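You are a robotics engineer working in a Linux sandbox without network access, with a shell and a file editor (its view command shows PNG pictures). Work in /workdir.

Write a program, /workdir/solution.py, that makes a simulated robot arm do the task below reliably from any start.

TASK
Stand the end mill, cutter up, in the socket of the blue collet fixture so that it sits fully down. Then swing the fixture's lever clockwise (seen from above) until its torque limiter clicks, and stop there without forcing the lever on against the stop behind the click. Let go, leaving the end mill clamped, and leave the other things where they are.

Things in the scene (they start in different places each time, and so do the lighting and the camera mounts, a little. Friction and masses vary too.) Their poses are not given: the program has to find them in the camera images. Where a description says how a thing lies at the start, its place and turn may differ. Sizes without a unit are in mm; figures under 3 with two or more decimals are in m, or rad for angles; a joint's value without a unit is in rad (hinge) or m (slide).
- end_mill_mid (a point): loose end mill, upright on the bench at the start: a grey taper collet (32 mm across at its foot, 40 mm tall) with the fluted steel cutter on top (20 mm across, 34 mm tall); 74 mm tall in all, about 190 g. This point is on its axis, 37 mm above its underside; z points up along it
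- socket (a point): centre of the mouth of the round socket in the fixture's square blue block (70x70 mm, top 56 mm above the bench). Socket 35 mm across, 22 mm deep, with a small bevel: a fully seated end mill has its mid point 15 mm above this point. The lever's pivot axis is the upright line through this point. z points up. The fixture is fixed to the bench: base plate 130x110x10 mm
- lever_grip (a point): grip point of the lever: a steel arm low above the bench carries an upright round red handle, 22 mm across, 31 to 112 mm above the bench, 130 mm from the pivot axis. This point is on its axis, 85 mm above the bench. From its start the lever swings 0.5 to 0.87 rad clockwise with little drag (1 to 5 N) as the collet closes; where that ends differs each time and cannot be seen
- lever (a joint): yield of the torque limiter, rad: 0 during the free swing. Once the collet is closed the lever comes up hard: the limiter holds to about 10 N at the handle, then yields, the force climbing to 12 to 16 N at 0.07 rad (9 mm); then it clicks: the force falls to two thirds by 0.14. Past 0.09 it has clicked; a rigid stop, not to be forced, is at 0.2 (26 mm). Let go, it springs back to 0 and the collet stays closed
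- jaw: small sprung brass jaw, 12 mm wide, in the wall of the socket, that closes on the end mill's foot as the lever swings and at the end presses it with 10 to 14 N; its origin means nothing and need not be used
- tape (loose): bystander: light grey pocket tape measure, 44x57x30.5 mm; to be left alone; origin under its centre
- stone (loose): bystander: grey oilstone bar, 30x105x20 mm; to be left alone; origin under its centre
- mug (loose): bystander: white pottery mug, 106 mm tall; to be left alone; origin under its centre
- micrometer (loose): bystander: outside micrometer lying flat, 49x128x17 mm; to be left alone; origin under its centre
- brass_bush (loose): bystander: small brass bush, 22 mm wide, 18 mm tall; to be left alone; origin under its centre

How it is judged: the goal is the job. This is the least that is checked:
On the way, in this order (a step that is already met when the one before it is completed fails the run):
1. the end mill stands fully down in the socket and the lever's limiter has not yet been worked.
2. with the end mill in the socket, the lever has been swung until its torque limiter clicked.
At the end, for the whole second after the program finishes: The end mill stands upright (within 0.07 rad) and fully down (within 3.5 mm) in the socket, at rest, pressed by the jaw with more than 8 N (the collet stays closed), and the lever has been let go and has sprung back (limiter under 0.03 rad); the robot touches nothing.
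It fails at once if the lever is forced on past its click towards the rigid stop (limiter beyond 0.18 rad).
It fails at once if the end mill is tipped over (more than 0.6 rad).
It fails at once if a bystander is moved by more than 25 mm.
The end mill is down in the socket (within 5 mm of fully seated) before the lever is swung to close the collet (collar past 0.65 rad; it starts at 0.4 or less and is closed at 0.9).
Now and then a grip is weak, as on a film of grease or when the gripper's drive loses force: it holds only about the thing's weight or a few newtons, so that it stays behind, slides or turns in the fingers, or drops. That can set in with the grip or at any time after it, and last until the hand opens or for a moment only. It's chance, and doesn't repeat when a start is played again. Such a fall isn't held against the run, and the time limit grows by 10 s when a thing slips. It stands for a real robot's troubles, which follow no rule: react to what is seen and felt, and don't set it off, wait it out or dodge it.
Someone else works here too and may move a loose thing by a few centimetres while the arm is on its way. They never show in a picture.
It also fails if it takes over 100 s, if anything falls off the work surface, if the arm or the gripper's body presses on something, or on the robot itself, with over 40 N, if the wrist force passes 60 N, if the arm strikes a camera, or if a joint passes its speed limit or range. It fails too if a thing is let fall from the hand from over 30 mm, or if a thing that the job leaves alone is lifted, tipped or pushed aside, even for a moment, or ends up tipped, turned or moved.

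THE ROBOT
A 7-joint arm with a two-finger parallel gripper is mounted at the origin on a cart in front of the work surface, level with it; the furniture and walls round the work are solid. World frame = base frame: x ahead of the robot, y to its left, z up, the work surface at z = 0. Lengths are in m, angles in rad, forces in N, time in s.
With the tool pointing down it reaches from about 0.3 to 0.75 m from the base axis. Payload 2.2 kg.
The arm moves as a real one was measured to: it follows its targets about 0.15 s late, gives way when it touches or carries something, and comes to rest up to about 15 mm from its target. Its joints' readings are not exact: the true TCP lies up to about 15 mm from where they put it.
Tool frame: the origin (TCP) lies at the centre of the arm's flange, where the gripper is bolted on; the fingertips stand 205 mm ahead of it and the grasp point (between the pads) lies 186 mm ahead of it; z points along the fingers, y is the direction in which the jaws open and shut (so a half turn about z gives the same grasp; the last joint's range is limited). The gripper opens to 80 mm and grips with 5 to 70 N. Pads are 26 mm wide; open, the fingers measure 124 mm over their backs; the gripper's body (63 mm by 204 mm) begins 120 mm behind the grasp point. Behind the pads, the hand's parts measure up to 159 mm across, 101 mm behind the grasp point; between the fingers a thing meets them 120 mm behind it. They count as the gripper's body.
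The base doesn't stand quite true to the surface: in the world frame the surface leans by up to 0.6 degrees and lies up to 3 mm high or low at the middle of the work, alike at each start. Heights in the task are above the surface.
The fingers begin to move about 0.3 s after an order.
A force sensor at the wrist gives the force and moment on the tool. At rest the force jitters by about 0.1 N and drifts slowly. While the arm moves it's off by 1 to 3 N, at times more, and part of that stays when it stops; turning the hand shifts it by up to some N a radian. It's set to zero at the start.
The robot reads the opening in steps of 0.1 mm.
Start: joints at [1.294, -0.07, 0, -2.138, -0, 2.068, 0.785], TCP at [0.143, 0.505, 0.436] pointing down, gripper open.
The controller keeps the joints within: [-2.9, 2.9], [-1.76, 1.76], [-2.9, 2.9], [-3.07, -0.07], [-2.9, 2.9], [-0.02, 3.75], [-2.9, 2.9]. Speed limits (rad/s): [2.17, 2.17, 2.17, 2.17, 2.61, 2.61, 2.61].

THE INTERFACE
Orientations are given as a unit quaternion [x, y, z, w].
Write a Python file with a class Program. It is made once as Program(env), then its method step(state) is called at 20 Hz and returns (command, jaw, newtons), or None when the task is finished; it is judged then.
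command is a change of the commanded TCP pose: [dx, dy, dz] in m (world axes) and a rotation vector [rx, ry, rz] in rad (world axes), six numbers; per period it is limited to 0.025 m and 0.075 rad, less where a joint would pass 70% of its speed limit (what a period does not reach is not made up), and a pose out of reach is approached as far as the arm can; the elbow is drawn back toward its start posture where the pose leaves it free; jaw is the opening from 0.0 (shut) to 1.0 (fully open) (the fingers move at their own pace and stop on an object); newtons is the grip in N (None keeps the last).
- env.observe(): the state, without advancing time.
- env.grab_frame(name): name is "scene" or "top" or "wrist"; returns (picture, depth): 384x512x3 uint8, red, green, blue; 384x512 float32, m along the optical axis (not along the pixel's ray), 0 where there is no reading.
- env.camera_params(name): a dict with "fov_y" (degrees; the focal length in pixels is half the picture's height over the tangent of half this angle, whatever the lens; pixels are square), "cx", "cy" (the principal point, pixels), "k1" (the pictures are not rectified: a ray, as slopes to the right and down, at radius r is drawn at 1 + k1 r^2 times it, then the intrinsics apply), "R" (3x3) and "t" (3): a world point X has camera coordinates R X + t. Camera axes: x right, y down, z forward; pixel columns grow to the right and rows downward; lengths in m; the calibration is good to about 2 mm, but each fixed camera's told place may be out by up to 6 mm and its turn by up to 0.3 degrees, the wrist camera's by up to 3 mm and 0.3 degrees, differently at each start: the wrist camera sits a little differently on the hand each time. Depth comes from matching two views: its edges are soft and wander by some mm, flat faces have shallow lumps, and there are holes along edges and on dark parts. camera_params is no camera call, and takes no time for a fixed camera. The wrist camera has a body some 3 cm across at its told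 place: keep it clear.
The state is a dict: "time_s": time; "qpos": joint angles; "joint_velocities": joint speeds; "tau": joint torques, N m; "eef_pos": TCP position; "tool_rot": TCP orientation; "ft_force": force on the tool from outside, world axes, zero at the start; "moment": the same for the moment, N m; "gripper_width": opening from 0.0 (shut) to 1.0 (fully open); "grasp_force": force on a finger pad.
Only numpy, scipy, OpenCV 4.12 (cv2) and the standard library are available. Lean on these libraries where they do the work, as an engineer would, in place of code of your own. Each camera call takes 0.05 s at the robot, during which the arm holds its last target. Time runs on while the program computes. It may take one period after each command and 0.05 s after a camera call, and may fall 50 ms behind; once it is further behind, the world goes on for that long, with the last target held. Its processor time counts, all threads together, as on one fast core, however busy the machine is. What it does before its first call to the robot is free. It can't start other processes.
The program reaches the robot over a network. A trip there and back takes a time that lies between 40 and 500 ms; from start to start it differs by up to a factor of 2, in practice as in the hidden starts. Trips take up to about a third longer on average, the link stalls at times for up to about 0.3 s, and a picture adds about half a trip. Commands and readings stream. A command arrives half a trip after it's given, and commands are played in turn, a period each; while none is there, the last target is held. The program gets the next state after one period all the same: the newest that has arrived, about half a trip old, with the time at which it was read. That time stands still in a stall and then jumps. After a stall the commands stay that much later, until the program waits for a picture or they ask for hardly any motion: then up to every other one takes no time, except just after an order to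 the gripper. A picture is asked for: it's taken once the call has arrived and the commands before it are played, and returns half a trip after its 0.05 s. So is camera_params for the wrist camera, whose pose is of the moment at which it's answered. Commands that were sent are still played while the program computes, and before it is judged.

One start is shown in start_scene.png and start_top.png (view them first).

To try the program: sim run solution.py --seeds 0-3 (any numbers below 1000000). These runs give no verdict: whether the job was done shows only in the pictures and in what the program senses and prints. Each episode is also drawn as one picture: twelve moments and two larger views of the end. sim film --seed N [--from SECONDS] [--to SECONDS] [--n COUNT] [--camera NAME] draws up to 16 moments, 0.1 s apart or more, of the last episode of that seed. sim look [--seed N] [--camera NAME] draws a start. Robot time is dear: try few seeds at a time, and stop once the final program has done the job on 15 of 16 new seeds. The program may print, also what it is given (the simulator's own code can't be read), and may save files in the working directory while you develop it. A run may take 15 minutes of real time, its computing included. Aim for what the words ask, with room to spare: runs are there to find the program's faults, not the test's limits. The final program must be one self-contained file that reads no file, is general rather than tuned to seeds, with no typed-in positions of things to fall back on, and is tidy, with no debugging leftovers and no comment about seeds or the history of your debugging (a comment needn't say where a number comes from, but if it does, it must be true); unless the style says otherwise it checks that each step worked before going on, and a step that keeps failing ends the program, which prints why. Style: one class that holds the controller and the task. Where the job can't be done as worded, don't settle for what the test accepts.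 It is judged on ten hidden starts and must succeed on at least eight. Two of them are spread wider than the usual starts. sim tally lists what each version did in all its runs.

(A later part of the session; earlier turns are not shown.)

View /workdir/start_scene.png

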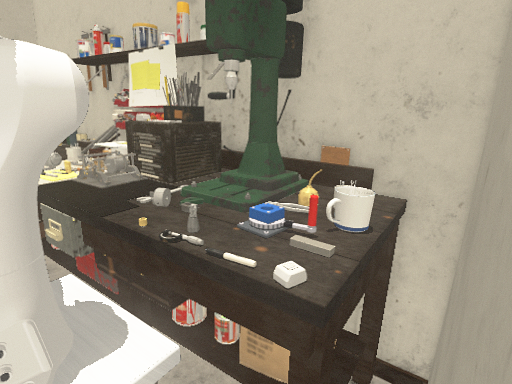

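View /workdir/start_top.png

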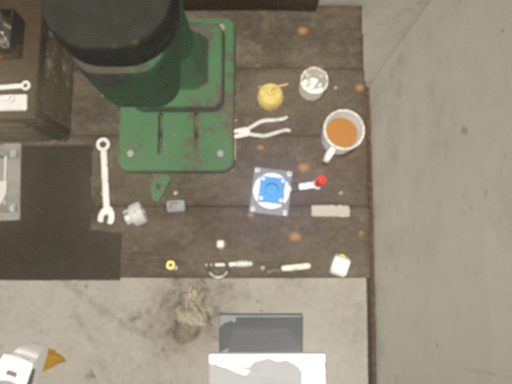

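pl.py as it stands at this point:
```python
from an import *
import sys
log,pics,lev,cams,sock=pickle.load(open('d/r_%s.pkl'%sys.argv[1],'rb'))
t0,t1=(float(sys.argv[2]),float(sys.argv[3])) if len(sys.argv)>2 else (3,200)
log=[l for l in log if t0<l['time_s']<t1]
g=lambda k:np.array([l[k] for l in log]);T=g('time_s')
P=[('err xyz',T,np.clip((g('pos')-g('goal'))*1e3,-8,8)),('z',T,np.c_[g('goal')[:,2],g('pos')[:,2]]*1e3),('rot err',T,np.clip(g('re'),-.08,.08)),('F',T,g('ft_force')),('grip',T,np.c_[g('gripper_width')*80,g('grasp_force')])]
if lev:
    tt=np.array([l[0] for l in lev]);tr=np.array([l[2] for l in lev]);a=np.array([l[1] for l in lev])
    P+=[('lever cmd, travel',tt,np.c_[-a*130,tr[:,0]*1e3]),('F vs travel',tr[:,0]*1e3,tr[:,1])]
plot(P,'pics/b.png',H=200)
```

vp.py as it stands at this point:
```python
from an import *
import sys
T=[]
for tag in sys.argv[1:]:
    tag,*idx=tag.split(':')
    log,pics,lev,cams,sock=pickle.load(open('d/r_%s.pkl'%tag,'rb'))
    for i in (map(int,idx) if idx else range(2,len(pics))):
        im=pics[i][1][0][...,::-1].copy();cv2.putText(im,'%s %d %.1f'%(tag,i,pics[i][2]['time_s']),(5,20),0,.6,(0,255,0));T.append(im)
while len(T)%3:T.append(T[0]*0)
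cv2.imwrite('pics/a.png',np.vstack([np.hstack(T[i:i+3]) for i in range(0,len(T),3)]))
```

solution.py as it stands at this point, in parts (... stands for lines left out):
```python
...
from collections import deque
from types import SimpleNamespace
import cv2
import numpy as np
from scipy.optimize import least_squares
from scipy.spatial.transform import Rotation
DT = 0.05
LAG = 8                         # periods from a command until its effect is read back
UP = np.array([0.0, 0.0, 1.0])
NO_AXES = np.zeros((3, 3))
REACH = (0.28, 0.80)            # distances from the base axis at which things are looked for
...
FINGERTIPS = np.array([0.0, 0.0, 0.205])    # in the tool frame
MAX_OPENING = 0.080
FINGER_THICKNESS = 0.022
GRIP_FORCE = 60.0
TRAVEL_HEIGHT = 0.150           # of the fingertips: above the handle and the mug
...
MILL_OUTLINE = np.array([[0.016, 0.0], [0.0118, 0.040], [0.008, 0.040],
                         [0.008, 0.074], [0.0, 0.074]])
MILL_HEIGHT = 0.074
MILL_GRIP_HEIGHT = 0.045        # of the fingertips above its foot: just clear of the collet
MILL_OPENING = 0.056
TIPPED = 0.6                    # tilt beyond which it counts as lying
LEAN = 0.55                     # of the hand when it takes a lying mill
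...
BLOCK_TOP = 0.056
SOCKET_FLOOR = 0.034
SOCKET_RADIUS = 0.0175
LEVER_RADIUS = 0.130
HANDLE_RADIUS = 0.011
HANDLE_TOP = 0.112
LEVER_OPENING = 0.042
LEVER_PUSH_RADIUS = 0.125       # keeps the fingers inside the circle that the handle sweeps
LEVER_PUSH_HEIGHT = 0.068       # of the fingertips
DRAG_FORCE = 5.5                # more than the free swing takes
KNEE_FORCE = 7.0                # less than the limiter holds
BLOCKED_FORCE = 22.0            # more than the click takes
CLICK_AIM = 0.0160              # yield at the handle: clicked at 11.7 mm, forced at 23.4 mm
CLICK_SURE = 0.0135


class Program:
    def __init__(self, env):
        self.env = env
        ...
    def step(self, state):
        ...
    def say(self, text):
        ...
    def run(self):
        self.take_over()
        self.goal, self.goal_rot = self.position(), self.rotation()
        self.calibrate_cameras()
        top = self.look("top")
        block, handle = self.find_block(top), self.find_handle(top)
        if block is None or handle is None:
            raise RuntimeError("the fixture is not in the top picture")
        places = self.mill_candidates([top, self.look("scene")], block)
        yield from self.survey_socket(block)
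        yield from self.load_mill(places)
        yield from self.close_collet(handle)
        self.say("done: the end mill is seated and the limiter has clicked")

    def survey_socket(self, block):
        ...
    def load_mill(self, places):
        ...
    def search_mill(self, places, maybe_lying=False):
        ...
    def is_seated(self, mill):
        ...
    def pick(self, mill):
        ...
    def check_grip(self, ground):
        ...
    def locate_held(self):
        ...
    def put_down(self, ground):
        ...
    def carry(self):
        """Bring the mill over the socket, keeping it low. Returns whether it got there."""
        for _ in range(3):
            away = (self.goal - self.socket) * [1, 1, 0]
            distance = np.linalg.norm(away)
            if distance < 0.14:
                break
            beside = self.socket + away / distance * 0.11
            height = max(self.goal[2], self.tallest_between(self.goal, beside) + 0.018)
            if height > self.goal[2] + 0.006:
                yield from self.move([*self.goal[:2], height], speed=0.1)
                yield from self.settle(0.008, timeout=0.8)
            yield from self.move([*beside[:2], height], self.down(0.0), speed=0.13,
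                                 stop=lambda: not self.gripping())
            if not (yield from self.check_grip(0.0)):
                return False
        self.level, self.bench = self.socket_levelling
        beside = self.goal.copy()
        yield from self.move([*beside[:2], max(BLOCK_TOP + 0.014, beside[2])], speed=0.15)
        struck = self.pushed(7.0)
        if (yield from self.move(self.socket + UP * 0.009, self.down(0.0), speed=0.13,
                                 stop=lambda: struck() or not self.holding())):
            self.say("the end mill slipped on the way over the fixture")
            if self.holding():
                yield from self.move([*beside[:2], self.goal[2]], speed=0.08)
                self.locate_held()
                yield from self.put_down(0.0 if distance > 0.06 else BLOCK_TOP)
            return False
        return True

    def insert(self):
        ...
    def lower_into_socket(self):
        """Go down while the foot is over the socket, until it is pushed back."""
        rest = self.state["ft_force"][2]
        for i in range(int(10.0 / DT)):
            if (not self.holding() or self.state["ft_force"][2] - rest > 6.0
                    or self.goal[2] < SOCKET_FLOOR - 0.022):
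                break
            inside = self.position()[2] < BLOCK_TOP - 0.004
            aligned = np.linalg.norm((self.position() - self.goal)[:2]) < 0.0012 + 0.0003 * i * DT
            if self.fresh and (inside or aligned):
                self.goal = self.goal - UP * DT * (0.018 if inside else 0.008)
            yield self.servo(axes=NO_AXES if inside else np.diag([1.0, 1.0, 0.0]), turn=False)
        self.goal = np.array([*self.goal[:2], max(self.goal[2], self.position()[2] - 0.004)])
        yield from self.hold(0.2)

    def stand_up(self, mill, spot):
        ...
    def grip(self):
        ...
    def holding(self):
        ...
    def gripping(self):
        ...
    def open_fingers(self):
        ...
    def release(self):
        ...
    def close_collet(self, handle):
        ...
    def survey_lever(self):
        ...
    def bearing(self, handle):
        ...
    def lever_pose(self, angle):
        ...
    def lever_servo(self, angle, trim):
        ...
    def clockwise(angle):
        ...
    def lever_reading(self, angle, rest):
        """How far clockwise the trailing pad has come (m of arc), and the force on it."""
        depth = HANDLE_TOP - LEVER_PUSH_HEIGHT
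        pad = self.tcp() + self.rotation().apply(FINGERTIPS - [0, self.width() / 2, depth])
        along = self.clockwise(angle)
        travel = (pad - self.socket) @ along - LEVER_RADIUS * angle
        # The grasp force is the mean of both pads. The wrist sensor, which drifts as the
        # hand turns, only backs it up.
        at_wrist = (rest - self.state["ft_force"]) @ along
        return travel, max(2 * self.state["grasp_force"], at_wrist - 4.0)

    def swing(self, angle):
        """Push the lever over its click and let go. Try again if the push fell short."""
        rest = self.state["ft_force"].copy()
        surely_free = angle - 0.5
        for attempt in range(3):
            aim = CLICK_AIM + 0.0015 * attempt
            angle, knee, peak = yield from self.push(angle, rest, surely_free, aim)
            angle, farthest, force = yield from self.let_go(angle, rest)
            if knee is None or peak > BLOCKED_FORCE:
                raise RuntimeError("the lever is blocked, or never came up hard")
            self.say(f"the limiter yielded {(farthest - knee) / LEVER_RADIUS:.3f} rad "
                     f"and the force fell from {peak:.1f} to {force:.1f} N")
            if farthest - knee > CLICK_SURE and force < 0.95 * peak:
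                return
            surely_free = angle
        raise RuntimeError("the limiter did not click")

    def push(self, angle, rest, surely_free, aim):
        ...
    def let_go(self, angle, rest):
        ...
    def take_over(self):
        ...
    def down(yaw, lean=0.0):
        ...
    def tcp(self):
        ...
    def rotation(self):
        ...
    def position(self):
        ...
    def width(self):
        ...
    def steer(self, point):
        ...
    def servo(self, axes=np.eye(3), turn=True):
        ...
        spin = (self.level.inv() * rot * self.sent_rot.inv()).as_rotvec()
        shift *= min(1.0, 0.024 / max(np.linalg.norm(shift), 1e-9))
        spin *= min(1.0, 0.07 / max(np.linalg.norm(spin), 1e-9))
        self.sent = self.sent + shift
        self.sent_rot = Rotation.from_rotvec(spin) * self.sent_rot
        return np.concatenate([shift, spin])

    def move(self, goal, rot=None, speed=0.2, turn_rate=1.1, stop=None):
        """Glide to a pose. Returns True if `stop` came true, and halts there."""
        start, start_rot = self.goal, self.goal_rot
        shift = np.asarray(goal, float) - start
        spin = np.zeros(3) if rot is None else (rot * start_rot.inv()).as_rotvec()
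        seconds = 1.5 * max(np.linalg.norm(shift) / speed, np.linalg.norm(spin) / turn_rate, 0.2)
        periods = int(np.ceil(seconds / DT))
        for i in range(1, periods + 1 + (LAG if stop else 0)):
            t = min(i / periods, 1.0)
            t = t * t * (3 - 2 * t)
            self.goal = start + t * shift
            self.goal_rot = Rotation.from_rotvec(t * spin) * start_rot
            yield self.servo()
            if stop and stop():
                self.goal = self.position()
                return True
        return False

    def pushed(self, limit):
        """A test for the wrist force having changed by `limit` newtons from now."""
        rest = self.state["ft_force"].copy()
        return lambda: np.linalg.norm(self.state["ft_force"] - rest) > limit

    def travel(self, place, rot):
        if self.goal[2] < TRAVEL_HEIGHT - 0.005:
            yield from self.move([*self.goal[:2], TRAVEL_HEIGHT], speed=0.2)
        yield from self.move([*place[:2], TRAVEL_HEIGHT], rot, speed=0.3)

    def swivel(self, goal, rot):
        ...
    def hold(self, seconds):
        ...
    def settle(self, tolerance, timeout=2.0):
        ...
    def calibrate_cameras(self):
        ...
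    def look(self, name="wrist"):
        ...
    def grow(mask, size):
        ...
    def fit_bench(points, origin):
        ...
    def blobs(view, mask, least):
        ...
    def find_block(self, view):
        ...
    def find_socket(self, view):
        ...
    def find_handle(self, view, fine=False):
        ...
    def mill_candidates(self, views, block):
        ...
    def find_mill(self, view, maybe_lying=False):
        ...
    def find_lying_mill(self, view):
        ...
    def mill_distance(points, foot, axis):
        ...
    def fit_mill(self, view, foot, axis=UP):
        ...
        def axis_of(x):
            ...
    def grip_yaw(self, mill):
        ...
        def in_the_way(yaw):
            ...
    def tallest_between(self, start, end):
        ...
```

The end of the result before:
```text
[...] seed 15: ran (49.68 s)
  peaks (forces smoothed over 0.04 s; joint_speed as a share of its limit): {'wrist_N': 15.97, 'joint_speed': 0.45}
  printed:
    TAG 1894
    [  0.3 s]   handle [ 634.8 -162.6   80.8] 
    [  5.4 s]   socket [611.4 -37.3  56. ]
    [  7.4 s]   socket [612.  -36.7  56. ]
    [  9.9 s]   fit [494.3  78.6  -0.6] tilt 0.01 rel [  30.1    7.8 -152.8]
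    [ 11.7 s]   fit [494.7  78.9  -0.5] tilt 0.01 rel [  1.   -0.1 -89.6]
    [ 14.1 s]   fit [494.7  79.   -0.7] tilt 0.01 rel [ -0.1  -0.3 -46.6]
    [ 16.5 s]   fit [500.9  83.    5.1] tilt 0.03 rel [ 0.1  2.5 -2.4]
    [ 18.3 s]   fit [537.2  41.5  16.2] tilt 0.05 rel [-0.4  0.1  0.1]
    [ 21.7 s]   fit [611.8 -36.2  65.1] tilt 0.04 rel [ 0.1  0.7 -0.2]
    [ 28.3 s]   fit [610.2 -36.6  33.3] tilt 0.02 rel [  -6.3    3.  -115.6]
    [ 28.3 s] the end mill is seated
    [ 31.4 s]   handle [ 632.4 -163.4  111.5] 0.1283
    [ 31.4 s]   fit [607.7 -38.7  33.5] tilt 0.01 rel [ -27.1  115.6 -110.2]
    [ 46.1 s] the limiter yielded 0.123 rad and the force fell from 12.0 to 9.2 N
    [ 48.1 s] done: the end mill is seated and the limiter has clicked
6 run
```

```bash
cd /workdir; python3 pl.py 1848 15 45; python3 vp.py 1848:7:8:9:13:14:15
```

View /workdir/pics/b.png

View /workdir/pics/a.png

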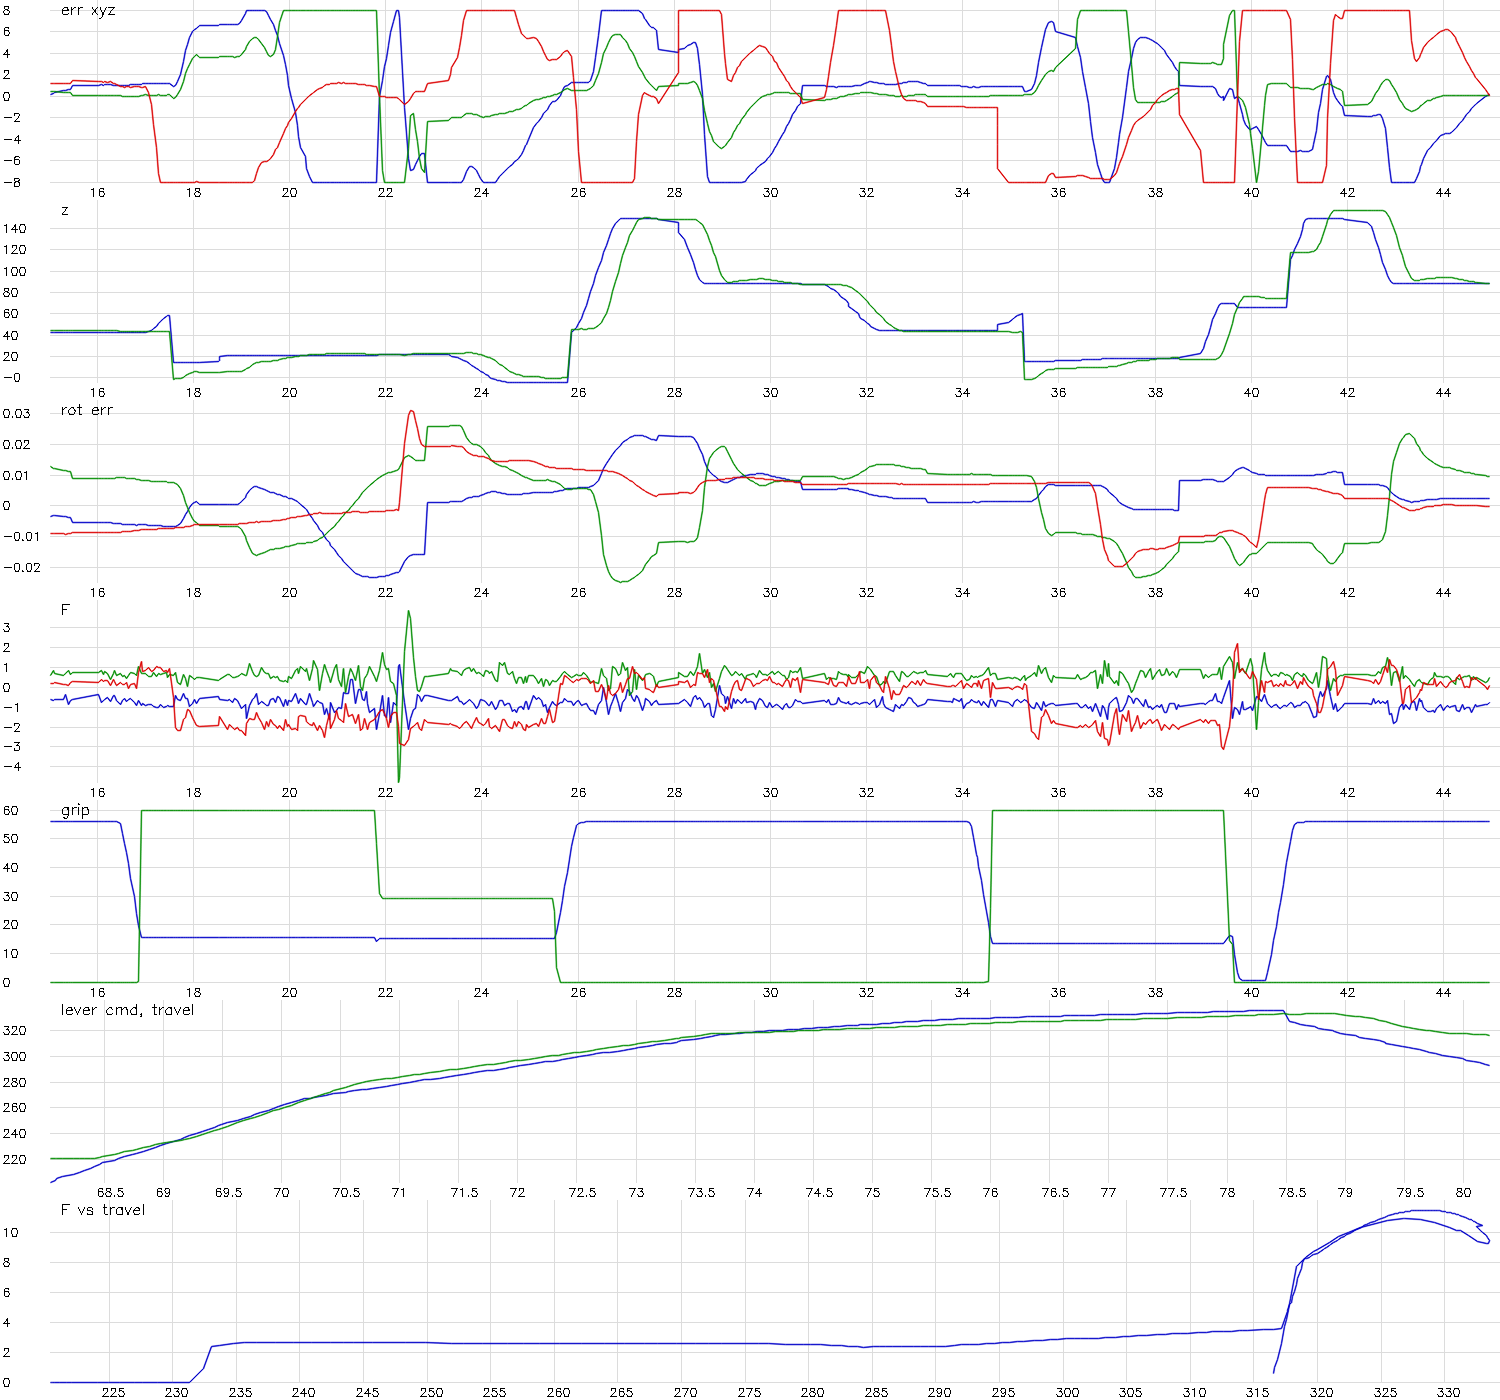

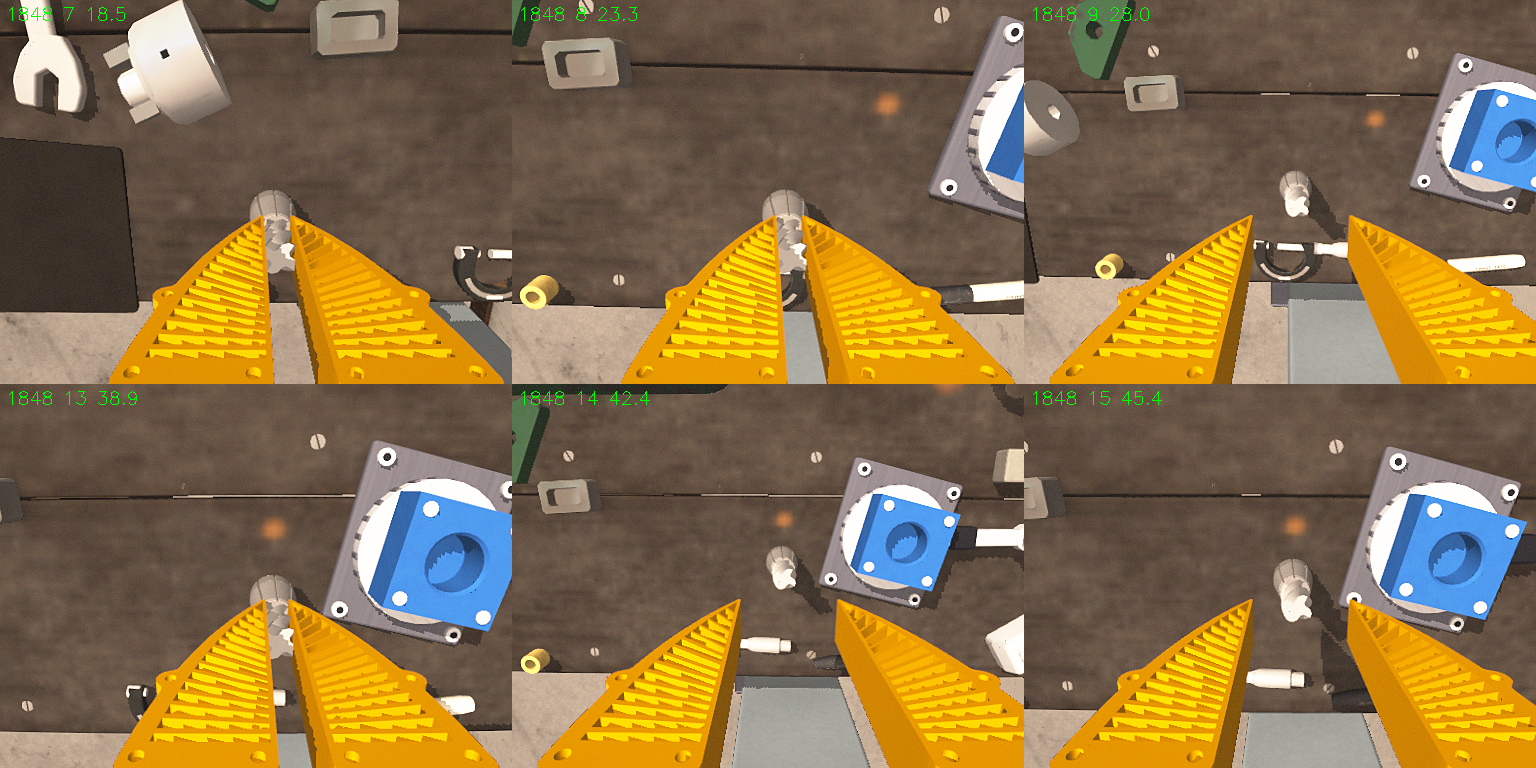

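```bash
cd /workdir; python3 - <<'E'
s=open('solution.py').read()
def between(a,b,new):
    global s
    i=s.index(a);j=s.index(b,i);s=s[:i]+new+s[j:]
def rep(a,b):
    global s
    assert a in s,a
    s=s.replace(a,b)
import re
between("    def move(self","    def travel(self",'''    def move(self, goal, rot=None, speed=0.2, turn_rate=1.1, guard=None, until=None):
        """Glide to a pose. Returns True if it was cut short.

        That happens when the wrist force changes by `guard` newtons, and the hand then stays
        where it met the force, or when `until()` comes true.
        """
        start, start_rot = self.goal, self.goal_rot
        shift = np.asarray(goal, float) - start
        spin = np.zeros(3) if rot is None else (rot * start_rot.inv()).as_rotvec()
        seconds = 1.5 * max(np.linalg.norm(shift) / speed, np.linalg.norm(spin) / turn_rate, 0.2)
        periods = int(np.ceil(seconds / DT))
        rest = self.state["ft_force"]
        for i in range(1, periods + 1 + (LAG if guard else 0)):
            t = min(i / periods, 1.0)
            t = t * t * (3 - 2 * t)
            self.goal = start + t * shift
            self.goal_rot = Rotation.from_rotvec(t * spin) * start_rot
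            yield self.servo()
            if guard and np.linalg.norm(self.state["ft_force"] - rest) > guard:
                self.goal = self.position()
                return True
            if until and until():
                return True
        return False

''')
s=re.sub(r"stop=self\.pushed\(([\d.]+)\)",r"guard=\1",s)
rep("stop=lambda: not self.gripping())","until=lambda: not self.gripping())")
rep("        struck = self.pushed(7.0)\n","")
rep("stop=lambda: struck() or not self.holding())","guard=7.0, until=lambda: not self.holding())")
rep("FINGERTIPS - [0, self.width() / 2, depth]","FINGERTIPS + [0, self.width() / 2, -depth]")
rep("CLICK_AIM = 0.0160","CLICK_AIM = 0.0165")
rep('''        top = self.look("top")
        block, handle = self.find_block(top), self.find_handle(top)
        if block is None or handle is None:
            raise RuntimeError("the fixture is not in the top picture")
        places = self.mill_candidates([top, self.look("scene")], block)
''','''        views = [self.look("top"), self.look("scene")]
        for view in views:
            block, handle = self.find_block(view), self.find_handle(view)
            if block is not None and handle is not None:
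                break
        else:
            raise RuntimeError("the fixed cameras do not show the fixture and its lever")
        places = self.mill_candidates(views, block)
''')
rep('        rest = self.state["ft_force"]\n','        rest = self.state["ft_force"].copy()\n')
open('solution.py','w').write(s)
E
cat -n solution.py; awk 'length>100' solution.py
```

```text
     1	"""Stand the end mill in the collet fixture, then swing the lever until its limiter clicks.
     2	
     3	The fixed cameras say roughly where things are. All fine positions come from the wrist
     4	camera and are relative to the hand, which is levelled against the bench in each picture,
     5	so the errors of the joint readings drop out. Heights are above the bench.
     6	"""
     7	from collections import deque
     8	from types import SimpleNamespace
     9	
    10	import cv2
    11	import numpy as np
    12	from scipy.optimize import least_squares
    13	from scipy.spatial.transform import Rotation
    14	
    15	DT = 0.05
    16	LAG = 8                         # periods from a command until its effect is read back
    17	UP = np.array([0.0, 0.0, 1.0])
    18	NO_AXES = np.zeros((3, 3))
    19	REACH = (0.28, 0.80)            # distances from the base axis at which things are looked for
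    20	
    21	# Hand
    22	FINGERTIPS = np.array([0.0, 0.0, 0.205])    # in the tool frame
    23	MAX_OPENING = 0.080
    24	FINGER_THICKNESS = 0.022
    25	GRIP_FORCE = 60.0
    26	TRAVEL_HEIGHT = 0.150           # of the fingertips: above the handle and the mug
    27	
    28	# End mill: outline as (radius, height); the fluted cutter is taken at its mean radius
    29	MILL_OUTLINE = np.array([[0.016, 0.0], [0.0118, 0.040], [0.008, 0.040],
    30	                         [0.008, 0.074], [0.0, 0.074]])
    31	MILL_HEIGHT = 0.074
    32	MILL_GRIP_HEIGHT = 0.045        # of the fingertips above its foot: just clear of the collet
    33	MILL_OPENING = 0.056
    34	TIPPED = 0.6                    # tilt beyond which it counts as lying
    35	LEAN = 0.55                     # of the hand when it takes a lying mill
    36	
    37	# Fixture
    38	BLOCK_TOP = 0.056
    39	SOCKET_FLOOR = 0.034
    40	SOCKET_RADIUS = 0.0175
    41	LEVER_RADIUS = 0.130
    42	HANDLE_RADIUS = 0.011
    43	HANDLE_TOP = 0.112
    44	LEVER_OPENING = 0.042
    45	LEVER_PUSH_RADIUS = 0.125       # keeps the fingers inside the circle that the handle sweeps
    46	LEVER_PUSH_HEIGHT = 0.068       # of the fingertips
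    47	DRAG_FORCE = 5.5                # more than the free swing takes
    48	KNEE_FORCE = 7.0                # less than the limiter holds
    49	BLOCKED_FORCE = 22.0            # more than the click takes
    50	CLICK_AIM = 0.0165              # yield at the handle: clicked at 11.7 mm, forced at 23.4 mm
    51	CLICK_SURE = 0.0135
    52	
    53	
    54	class Program:
    55	    def __init__(self, env):
    56	        self.env = env
    57	        self.state = None
    58	        self.fresh = True                   # the state is newer than the last one
    59	        self.opening = MAX_OPENING
    60	        self.level = Rotation.identity()    # takes the hand's read orientation to its true one
    61	        self.bench = 0.0                    # height of the bench by the joint readings
    62	        self.point = FINGERTIPS             # the point of the tool frame that is steered
    63	        self.goal = self.goal_rot = None    # where that point should be, and the hand's turn
    64	        self.sent = self.sent_rot = None    # the commanded TCP pose
    65	        self.trim = np.zeros(3)             # integral terms against sag and joint friction
    66	        self.trim_rot = np.zeros(3)
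    67	        self.past_goals = deque(maxlen=2 * LAG)
    68	        self.cameras = {}
    69	        self.sightings = deque(maxlen=4)    # the latest fits of the mill, with their pictures
    70	        self.socket = None
    71	        self.socket_levelling = None        # level and bench as they were at the socket
    72	        self.task = self.run()
    73	
    74	    def step(self, state):
    75	        self.fresh = self.state is None or state["time_s"] > self.state["time_s"]
    76	        self.state = state
    77	        try:
    78	            command = next(self.task, None)
    79	        except RuntimeError as reason:
    80	            self.say(f"giving up: {reason}")
    81	            return None
    82	        if command is None:
    83	            return None
    84	        return command, self.opening / MAX_OPENING, GRIP_FORCE
    85	
    86	    def say(self, text):
    87	        print(f"[{self.state['time_s']:5.1f} s] {text}")
    88	
    89	    # ------------------------------------------------------------------ task
    90	
    91	    def run(self):
    92	        self.take_over()
    93	        self.goal, self.goal_rot = self.position(), self.rotation()
    94	        self.calibrate_cameras()
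    95	        views = [self.look("top"), self.look("scene")]
    96	        for view in views:
    97	            block, handle = self.find_block(view), self.find_handle(view)
    98	            if block is not None and handle is not None:
    99	                break
   100	        else:
   101	            raise RuntimeError("the fixed cameras do not show the fixture and its lever")
   102	        places = self.mill_candidates(views, block)
   103	        yield from self.survey_socket(block)
   104	        yield from self.load_mill(places)
   105	        yield from self.close_collet(handle)
   106	        self.say("done: the end mill is seated and the limiter has clicked")
   107	
   108	    def survey_socket(self, block):
   109	        """Measure the socket from the pose in which the mill will be brought to it."""
   110	        yield from self.move([*block[:2], TRAVEL_HEIGHT], self.down(0.0), speed=0.35)
   111	        for _ in range(4):
   112	            yield from self.settle(0.008)
   113	            view = self.look()
   114	            socket = self.find_socket(view)
   115	            if socket is not None and self.position()[2] < TRAVEL_HEIGHT - 0.02:
   116	                self.socket, self.socket_levelling = socket, (self.level, self.bench)
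   117	                return
   118	            block = self.find_block(view) if socket is None else socket
   119	            if block is None:
   120	                break
   121	            yield from self.move([*block[:2], BLOCK_TOP + MILL_GRIP_HEIGHT + 0.008], speed=0.12)
   122	        raise RuntimeError("the socket could not be measured")
   123	
   124	    def load_mill(self, places):
   125	        mill = yield from self.search_mill(places)
   126	        clear_spot = mill.foot
   127	        for _ in range(6):
   128	            if mill.tilt > TIPPED:
   129	                yield from self.stand_up(mill, clear_spot)
   130	            else:
   131	                if (yield from self.pick(mill)) and (yield from self.carry()):
   132	                    yield from self.insert()
   133	                yield from self.release()
   134	            mill = self.find_mill(self.look(), maybe_lying=True)
   135	            if mill is None:
   136	                places = [(self.socket + clear_spot) / 2, self.socket, clear_spot]
   137	                mill = yield from self.search_mill(places, maybe_lying=True)
   138	            if self.is_seated(mill):
   139	                self.say("the end mill is seated")
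   140	                return
   141	        raise RuntimeError("the end mill could not be seated")
   142	
   143	    def search_mill(self, places, maybe_lying=False):
   144	        for place in places[:5]:
   145	            # The wrist camera leads the fingers, so the hand can stay a little short.
   146	            yield from self.travel(place - [0.025, 0.0, 0.0], self.down(0.0))
   147	            yield from self.settle(0.012)
   148	            mill = self.find_mill(self.look(), maybe_lying)
   149	            if mill is not None:
   150	                return mill
   151	        raise RuntimeError("the end mill was not found")
   152	
   153	    def is_seated(self, mill):
   154	        return (np.linalg.norm((mill.foot - self.socket)[:2]) < 0.006
   155	                and abs(mill.foot[2] - SOCKET_FLOOR) < 0.003 and mill.tilt < 0.15)
   156	
   157	    def pick(self, mill):
   158	        """Grip the cutter and lift a little. Returns whether the mill came along."""
   159	        self.opening = MILL_OPENING
   160	        for _ in range(4):
   161	            rot = self.down(self.grip_yaw(mill))
   162	            above = mill.cutter + UP * (MILL_HEIGHT / 2 - 0.005)
   163	            if np.linalg.norm((above - self.goal)[:2]) > 0.06:
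   164	                yield from self.travel(above, rot)
   165	            yield from self.move(above, rot, speed=0.15)
   166	            yield from self.settle(0.004)
   167	            seen, mill = mill, self.find_mill(self.look())
   168	            if mill is None:
   169	                return False
   170	            if np.linalg.norm(mill.foot - seen.foot) < 0.008:
   171	                break
   172	            self.say("the end mill has been moved")
   173	        else:
   174	            return False
   175	
   176	        goal = [*mill.cutter[:2], mill.foot[2] + MILL_GRIP_HEIGHT]
   177	        if (yield from self.move(goal, speed=0.05, guard=6.0)):
   178	            self.say("the fingers met something on the way down")
   179	            return False
   180	        yield from self.settle(0.0025, timeout=1.5)
   181	        mill = self.fit_mill(self.look(), mill.foot, mill.axis)
   182	        if mill is None or np.linalg.norm((mill.cutter - self.position())[:2]) > 0.006:
   183	            self.say("the end mill is not between the fingers")
   184	            return False
   185	        yield from self.grip()
   186	        if not self.holding():
   187	            self.say("the fingers closed on nothing")
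   188	            return False
   189	
   190	        yield from self.move(self.goal + UP * 0.016, speed=0.05)
   191	        self.steer(FINGERTIPS + [0.0, 0.0, MILL_GRIP_HEIGHT])
   192	        return (yield from self.check_grip(mill.foot[2]))
   193	
   194	    def check_grip(self, ground):
   195	        """Look at the held mill and steer by its foot. If it has slipped, put it down."""
   196	        yield from self.settle(0.012, timeout=1.0)
   197	        held = self.locate_held()
   198	        if (held is not None and self.gripping() and held.tilt < 0.15
   199	                and self.point[2] < FINGERTIPS[2] + MILL_GRIP_HEIGHT + 0.006):
   200	            return True
   201	        self.say("the end mill has slipped in the fingers")
   202	        yield from self.put_down(ground)
   203	        return False
   204	
   205	    def locate_held(self):
   206	        held = self.fit_mill(self.look(), self.position())
   207	        if held is not None:
   208	            self.steer(self.rotation().inv().apply(held.foot - self.tcp()))
   209	        return held
   210	
   211	    def put_down(self, ground):
   212	        if self.holding() and self.position()[2] > ground + 0.001:
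   213	            yield from self.move([*self.goal[:2], ground - 0.004], speed=0.03, guard=5.0)
   214	
   215	    def carry(self):
   216	        """Bring the mill over the socket, keeping it low. Returns whether it got there."""
   217	        for _ in range(3):
   218	            away = (self.goal - self.socket) * [1, 1, 0]
   219	            distance = np.linalg.norm(away)
   220	            if distance < 0.14:
   221	                break
   222	            beside = self.socket + away / distance * 0.11
   223	            height = max(self.goal[2], self.tallest_between(self.goal, beside) + 0.018)
   224	            if height > self.goal[2] + 0.006:
   225	                yield from self.move([*self.goal[:2], height], speed=0.1)
   226	                yield from self.settle(0.008, timeout=0.8)
   227	            yield from self.move([*beside[:2], height], self.down(0.0), speed=0.13,
   228	                                 until=lambda: not self.gripping())
   229	            if not (yield from self.check_grip(0.0)):
   230	                return False
   231	        self.level, self.bench = self.socket_levelling
   232	        beside = self.goal.copy()
   233	        yield from self.move([*beside[:2], max(BLOCK_TOP + 0.014, beside[2])], speed=0.15)
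   234	        if (yield from self.move(self.socket + UP * 0.009, self.down(0.0), speed=0.13,
   235	                                 guard=7.0, until=lambda: not self.holding())):
   236	            self.say("the end mill slipped on the way over the fixture")
   237	            if self.holding():
   238	                yield from self.move([*beside[:2], self.goal[2]], speed=0.08)
   239	                self.locate_held()
   240	                yield from self.put_down(0.0 if distance > 0.06 else BLOCK_TOP)
   241	            return False
   242	        return True
   243	
   244	    def insert(self):
   245	        """Feel the mill down to the socket's floor. Should it catch, try a little to one side."""
   246	        for offset in ([0, 0, 0], [0, 0, 0], [1, 0, 0], [-1, 0, 0], [0, 1, 0], [0, -1, 0]):
   247	            yield from self.settle(0.003, timeout=1.0)
   248	            if self.holding():
   249	                self.locate_held()
   250	                target = self.socket + 0.003 * np.array(offset)
   251	                self.goal = np.array([*target[:2], min(self.goal[2], BLOCK_TOP + 0.003)])
   252	                yield from self.lower_into_socket()
   253	            if not self.holding():
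   254	                self.say("the end mill dropped out of the fingers")
   255	                return
   256	            if self.position()[2] < SOCKET_FLOOR + 0.004:
   257	                return
   258	            self.say("the end mill caught on the rim")
   259	            yield from self.move(self.socket + UP * 0.009, speed=0.04)
   260	        raise RuntimeError("the end mill does not go into the socket")
   261	
   262	    def lower_into_socket(self):
   263	        """Go down while the foot is over the socket, until it is pushed back."""
   264	        rest = self.state["ft_force"][2]
   265	        for i in range(int(10.0 / DT)):
   266	            if (not self.holding() or self.state["ft_force"][2] - rest > 6.0
   267	                    or self.goal[2] < SOCKET_FLOOR - 0.022):
   268	                break
   269	            inside = self.position()[2] < BLOCK_TOP - 0.004
   270	            aligned = np.linalg.norm((self.position() - self.goal)[:2]) < 0.0012 + 0.0003 * i * DT
   271	            if self.fresh and (inside or aligned):
   272	                self.goal = self.goal - UP * DT * (0.018 if inside else 0.008)
   273	            yield self.servo(axes=NO_AXES if inside else np.diag([1.0, 1.0, 0.0]), turn=False)
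   274	        self.goal = np.array([*self.goal[:2], max(self.goal[2], self.position()[2] - 0.004)])
   275	        yield from self.hold(0.2)
   276	
   277	    def stand_up(self, mill, spot):
   278	        """Take a fallen mill by its cutter with the hand leaning, and set it on its foot."""
   279	        self.say("the end mill is lying on the bench: standing it up")
   280	        self.opening = LEVER_OPENING
   281	        # The tool's x points along the cutter, or against it where the last joint can't turn so far.
< truncated lines 282-580 >
...------------------------------------------------------- vision
   581	
   582	    def calibrate_cameras(self):
   583	        """Each camera's rays and pose; the wrist camera's are kept in the tool frame."""
   584	        cols, rows = np.meshgrid(np.arange(512, dtype="f4"), np.arange(384, dtype="f4"))
   585	        for name in ("top", "scene", "wrist"):
   586	            p = self.env.camera_params(name)
   587	            focal = 192 / np.tan(np.radians(p["fov_y"]) / 2)
   588	            drawn = np.dstack([cols - p["cx"], rows - p["cy"]]) / focal
   589	            slopes = drawn
   590	            for _ in range(3):
   591	                slopes = drawn / (1 + p["k1"] * (slopes ** 2).sum(2, keepdims=True))
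   592	            to_world = np.transpose(p["R"])
   593	            eye = -to_world @ p["t"]
   594	            if name == "wrist":
   595	                to_tool = self.rotation().inv().as_matrix()
   596	                eye, to_world = to_tool @ (eye - self.tcp()), to_tool @ to_world
   597	            self.cameras[name] = (np.dstack([slopes, np.ones_like(cols)]) @ to_world.T, eye)
   598	
   599	    def look(self, name="wrist"):
   600	        """A picture as colours and points. A wrist picture also levels the hand anew."""
   601	        picture, depth = self.env.grab_frame(name)
   602	        self.state = self.env.observe()
   603	        rays, eye = self.cameras[name]
   604	        valid = depth > 0
   605	        points = rays * depth[..., None] + eye
   606	        sample = points[::6, ::6][valid[::6, ::6]]
   607	        if name == "wrist":
   608	            plane = self.fit_bench(self.rotation().apply(sample) + self.tcp(), self.tcp())
   609	            if plane is not None:
   610	                self.level = Rotation.from_rotvec([-plane[1], plane[0], 0.0]) * self.level
   611	                self.bench += plane[2]
   612	            points = points @ self.rotation().as_matrix().T + self.tcp()
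   613	            eye = self.rotation().apply(eye) + self.tcp()
   614	        else:
   615	            plane = self.fit_bench(sample, np.zeros(3))
   616	            if plane is not None:
   617	                points[..., 2] -= points[..., :2] @ plane[:2] + plane[2]
   618	        radius = np.hypot(points[..., 0], points[..., 1])
   619	        valid &= (radius > REACH[0]) & (radius < REACH[1] + 0.1) & (points[..., 2] > -0.03)
   620	        hue, saturation, _ = cv2.split(cv2.cvtColor(picture, cv2.COLOR_RGB2HSV))
   621	        blue = (hue > 92) & (hue < 122) & (saturation > 80)
   622	        return SimpleNamespace(
   623	            points=points, height=points[..., 2], valid=valid, eye=eye, blue=valid & blue,
   624	            grey=valid & ~self.grow(blue | (saturation > 140), 5),
   625	            red=valid & ((hue < 8) | (hue > 170)) & (saturation > 140),
   626	            finger=self.grow((hue > 10) & (hue < 30) & (saturation > 160), 11))
   627	
   628	    @staticmethod
   629	    def grow(mask, size):
   630	        return cv2.dilate(mask.astype("u1"), np.ones((size, size), "u1")) > 0
   631	
   632	    @staticmethod
   633	    def fit_bench(points, origin):
   634	        """The bench as (slope in x, slope in y, height under `origin`), or None."""
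   635	        radius = np.hypot(points[:, 0], points[:, 1])
   636	        points = points[(np.abs(points[:, 2]) < 0.035) & (radius > REACH[0]) & (radius < REACH[1])]
   637	        if len(points) < 200:
   638	            return None
   639	        design = np.column_stack([points[:, :2] - origin[:2], np.ones(len(points))])
   640	        residual = points[:, 2] - np.percentile(points[:, 2], 40)
   641	        for band in (0.010, 0.007, 0.005, 0.003, 0.003, 0.002):
   642	            near = np.abs(residual) < band
   643	            plane = np.linalg.lstsq(design[near], points[near, 2], rcond=None)[0]
   644	            residual = points[:, 2] - design @ plane
   645	        return plane if near.sum() > 100 and np.abs(plane[:2]).max() < 0.05 else None
   646	
   647	    @staticmethod
   648	    def blobs(view, mask, least):
   649	        """The points of each connected patch of at least `least` pixels, largest first."""
   650	        closed = cv2.morphologyEx(mask.astype("u1"), cv2.MORPH_CLOSE, np.ones((3, 3), "u1"))
   651	        _, labels, stats, _ = cv2.connectedComponentsWithStats(closed)
   652	        points, labels = view.points[mask], labels[mask]
   653	        patches = [points[labels == i] for i in np.flatnonzero(stats[:, 4] >= least) if i > 0]
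   654	        return sorted((p for p in patches if len(p) >= least), key=len, reverse=True)
   655	
   656	    def find_block(self, view):
   657	        patches = self.blobs(view, view.blue & (np.abs(view.height - BLOCK_TOP) < 0.015), 150)
   658	        return patches[0].mean(axis=0) if patches else None
   659	
   660	    def find_socket(self, view):
   661	        """The centre of the socket's mouth, or None unless its floor is in full view."""
   662	        block = self.find_block(view)
   663	        if block is None:
   664	            return None
   665	        near = np.linalg.norm(view.points[..., :2] - block[:2], axis=2) < 0.027
   666	        patches = self.blobs(view, view.valid & near & (view.height < SOCKET_FLOOR + 0.006), 300)
   667	        if not patches:
   668	            return None
   669	        # The visible floor is where the discs of the floor and the mouth overlap, so its
   670	        # rays are centred on the axis halfway between the two.
   671	        rays = patches[0] - view.eye
   672	        halfway = (BLOCK_TOP + SOCKET_FLOOR) / 2 - view.eye[2]
   673	        disc = view.eye[:2] + rays[:, :2] * halfway / rays[:, 2:]
   674	        radii = 2 * np.sqrt(np.linalg.eigvalsh(np.cov(disc.T)))
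   675	        if radii[0] < 0.6 * SOCKET_RADIUS or abs(radii[1] - SOCKET_RADIUS) > 0.003:
   676	            return None
   677	        return np.array([*disc.mean(axis=0), BLOCK_TOP])
   678	
   679	    def find_handle(self, view, fine=False):
   680	        """Roughly where the red handle is or, if `fine`, the centre of its top."""
   681	        block = self.find_block(view) if self.socket is None else self.socket
   682	        if block is None:
   683	            return None
   684	        distance = np.linalg.norm(view.points[..., :2] - block[:2], axis=2)
   685	        mask = view.red & (np.abs(distance - LEVER_RADIUS) < 0.035) & (view.height > 0.03)
   686	        patches = self.blobs(view, mask, 10)
   687	        if not patches:
   688	            return None
   689	        handle = np.median(patches[0], axis=0)
   690	        if not fine:
   691	            return handle
   692	        cap = view.points[view.valid & (np.abs(view.height - HANDLE_TOP) < 0.004)]
   693	        cap = cap[np.linalg.norm(cap[:, :2] - handle[:2], axis=1) < 2.2 * HANDLE_RADIUS]
   694	        return cap.mean(axis=0) if len(cap) > 100 else None
   695	
   696	    def mill_candidates(self, views, block):
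   697	        """Places of things about as tall as the mill: slim ones that stand alone come first."""
   698	        points = np.vstack([view.points[view.valid & ~view.finger] for view in views])
   699	        tall = points[(points[:, 2] > MILL_HEIGHT + 0.012) & (points[:, 2] < TRAVEL_HEIGHT), :2]
   700	        found = []
   701	        for view in views:
   702	            for patch in self.blobs(view, view.grey & (view.height > 0.038), 10):
   703	                top = np.percentile(patch[:, 2], 97)
   704	                centre = np.median(patch, axis=0)
   705	                spread = np.percentile(np.linalg.norm(patch[:, :2] - centre[:2], axis=1), 85)
   706	                if (0.048 < top < 0.095 and spread < 0.06 and np.hypot(*centre[:2]) < REACH[1]
   707	                        and np.linalg.norm((centre - block)[:2]) > 0.07):
   708	                    crowded = np.sum(np.linalg.norm(tall - centre[:2], axis=1) < 0.07) > 20
   709	                    found.append(((crowded, spread > 0.02, abs(top - MILL_HEIGHT)), centre))
   710	        return [centre for _, centre in sorted(found, key=lambda item: item[0])]
   711	
   712	    def find_mill(self, view, maybe_lying=False):
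   713	        """The mill in a wrist picture: on its foot, on the bench or the fixture, or else lying."""
   714	        here = self.position()
   715	        tips = []
   716	        for floor in (MILL_HEIGHT - 0.008, SOCKET_FLOOR + MILL_HEIGHT - 0.008):
   717	            mask = view.grey & (view.height > floor) & (view.height < BLOCK_TOP + MILL_HEIGHT + 0.01)
   718	            for patch in self.blobs(view, mask, 40):
   719	                cap = patch[patch[:, 2] > np.percentile(patch[:, 2], 95) - 0.004]
   720	                if np.linalg.norm(cap[:, :2].std(axis=0)) < 0.01:
   721	                    tips.append(cap.mean(axis=0))
   722	        for tip in sorted(tips, key=lambda p: np.linalg.norm((p - here)[:2]))[:4]:
   723	            mill = self.fit_mill(view, tip - UP * MILL_HEIGHT)
   724	            if mill is not None:
   725	                return mill
   726	        return self.find_lying_mill(view) if maybe_lying else None
   727	
   728	    def find_lying_mill(self, view):
   729	        off_fixture = np.linalg.norm(view.points[..., :2] - self.socket[:2], axis=2) > 0.056
   730	        for patch in self.blobs(view, view.grey & off_fixture & (view.height > 0.014), 200):
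   731	            centre = patch[:, :2].mean(axis=0)
   732	            direction = np.linalg.eigh(np.cov(patch[:, :2].T))[1][:, 1]
   733	            along = (patch[:, :2] - centre) @ direction
   734	            if along @ patch[:, 2] > 0:     # the thick end is the foot
   735	                direction, along = -direction, -along
   736	            first, last = np.percentile(along, [1, 99])
   737	            top = np.percentile(patch[:, 2], 98)
   738	            if abs(last - first - MILL_HEIGHT) < 0.015 and 0.026 < top < 0.045:
   739	                foot = np.array([*(centre + first * direction), top - MILL_OUTLINE[0, 0]])
   740	                mill = self.fit_mill(view, foot, np.array([*direction, 0.0]))
   741	                if mill is not None:
   742	                    return mill
   743	        return None
   744	
   745	    @staticmethod
   746	    def mill_distance(points, foot, axis):
   747	        """The distance of each point from the mill's surface."""
   748	        along = (points - foot) @ axis
   749	        across = np.linalg.norm(points - foot - np.outer(along, axis), axis=1)
   750	        offsets = np.column_stack([across, along])[:, None] - MILL_OUTLINE[:-1]
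   751	        edges = np.diff(MILL_OUTLINE, axis=0)
   752	        share = np.clip((offsets * edges).sum(2) / (edges ** 2).sum(1), 0, 1)
   753	        return np.linalg.norm(offsets - share[..., None] * edges, axis=2).min(axis=1)
   754	
   755	    def fit_mill(self, view, foot, axis=UP):
   756	        """Fit the mill's shape to the points round a guess at its pose. None if it is not there."""
   757	        points = view.points[view.grey & (view.height > 0.006)]
   758	        along = (points - foot) @ axis
   759	        across = np.linalg.norm(points - foot - np.outer(along, axis), axis=1)
   760	        points = points[(across < 0.024) & (along > 0.003) & (along < MILL_HEIGHT + 0.015)]
   761	        if len(points) < 150:
   762	            return None
   763	        points = points[::len(points) // 700 + 1]
   764	        sideways = np.linalg.svd(axis[None])[2][1:]
   765	
   766	        def axis_of(x):
   767	            tilted = axis + x[3:] @ sideways
   768	            return tilted / np.linalg.norm(tilted)
   769	
   770	        options = dict(loss="soft_l1", f_scale=0.001, ftol=1e-4, max_nfev=25)
   771	        fit = least_squares(lambda x: self.mill_distance(points, x[:3], axis_of(x)),
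   772	                            [*foot, 0.0, 0.0], x_scale=[1, 1, 1, 20, 20], **options)
   773	        axis = axis_of(fit.x)
   774	        tilt = np.arccos(axis[2])
   775	        if tilt < 0.12:         # within the error of the fit: upright is the better estimate
   776	            axis = UP
   777	            fit = least_squares(lambda x: self.mill_distance(points, x, UP), fit.x[:3], **options)
   778	        foot = fit.x[:3]
   779	        along = (points[fit.fun < 0.002] - foot) @ axis
   780	        if len(along) < 0.79 * len(points) or not 0.15 < np.mean(along < 0.04) < 0.85:
   781	            return None         # too few points match, or the collet or the cutter is missing
   782	        self.sightings.append(SimpleNamespace(foot=foot, axis=axis, tilt=tilt, view=view,
   783	                                              cutter=foot + 0.057 * axis))
   784	        return self.sightings[-1]
   785	
   786	    def grip_yaw(self, mill):
   787	        """The smallest turn of the hand that leaves the open fingers room round the mill."""
   788	        if mill.tilt > 0.15:    # it leans: close the jaws along the lean, which rights it
   789	            return np.arctan2(mill.axis[1], mill.axis[0]) % np.pi - np.pi / 2
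   790	        view = mill.view
   791	        points = view.points[view.valid & ~view.finger] - mill.foot
   792	        points = points[(points[:, 2] > MILL_GRIP_HEIGHT - 0.010) & (points[:, 2] < 0.13)
   793	                        & (np.hypot(points[:, 0], points[:, 1]) > 0.022)]
   794	
   795	        def in_the_way(yaw):
   796	            local = np.abs(points @ self.down(yaw).as_matrix())
   797	            return np.sum((local[:, 0] < 0.022)
   798	                          & (local[:, 1] < MILL_OPENING / 2 + FINGER_THICKNESS + 0.008)) // 15
   799	
   800	        return min((0.0, 0.4, -0.4, 0.8, -0.8, 1.2, -1.2), key=in_the_way)
   801	
   802	    def tallest_between(self, start, end):
   803	        """The height of what lies in the carried mill's way."""
   804	        way = (end - start)[:2]
   805	        tallest = 0.0
   806	        for mill in self.sightings:
   807	            view = mill.view
   808	            points = view.points[view.valid & ~view.finger & (view.height > 0.003)]
   809	            offsets = points[:, :2] - start[:2]
   810	            share = np.clip(offsets @ way / (way @ way), 0, 1)
   811	            points = points[(np.linalg.norm(offsets - np.outer(share, way), axis=1) < 0.028)
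   812	                            & (np.linalg.norm(offsets, axis=1) > 0.03) & (points[:, 2] < 0.12)]
   813	            heights = np.sort(points[self.mill_distance(points, mill.foot, mill.axis) > 0.012, 2])
   814	            if len(heights) >= 20:
   815	                tallest = max(tallest, heights[-20])
   816	        return tallest
        # The tool's x points along the cutter, or against it where the last joint can't turn so far.
        """The command for one period. Errors are integrated along `axes`, where the goal is slow."""
            mask = view.grey & (view.height > floor) & (view.height < BLOCK_TOP + MILL_HEIGHT + 0.01)
```

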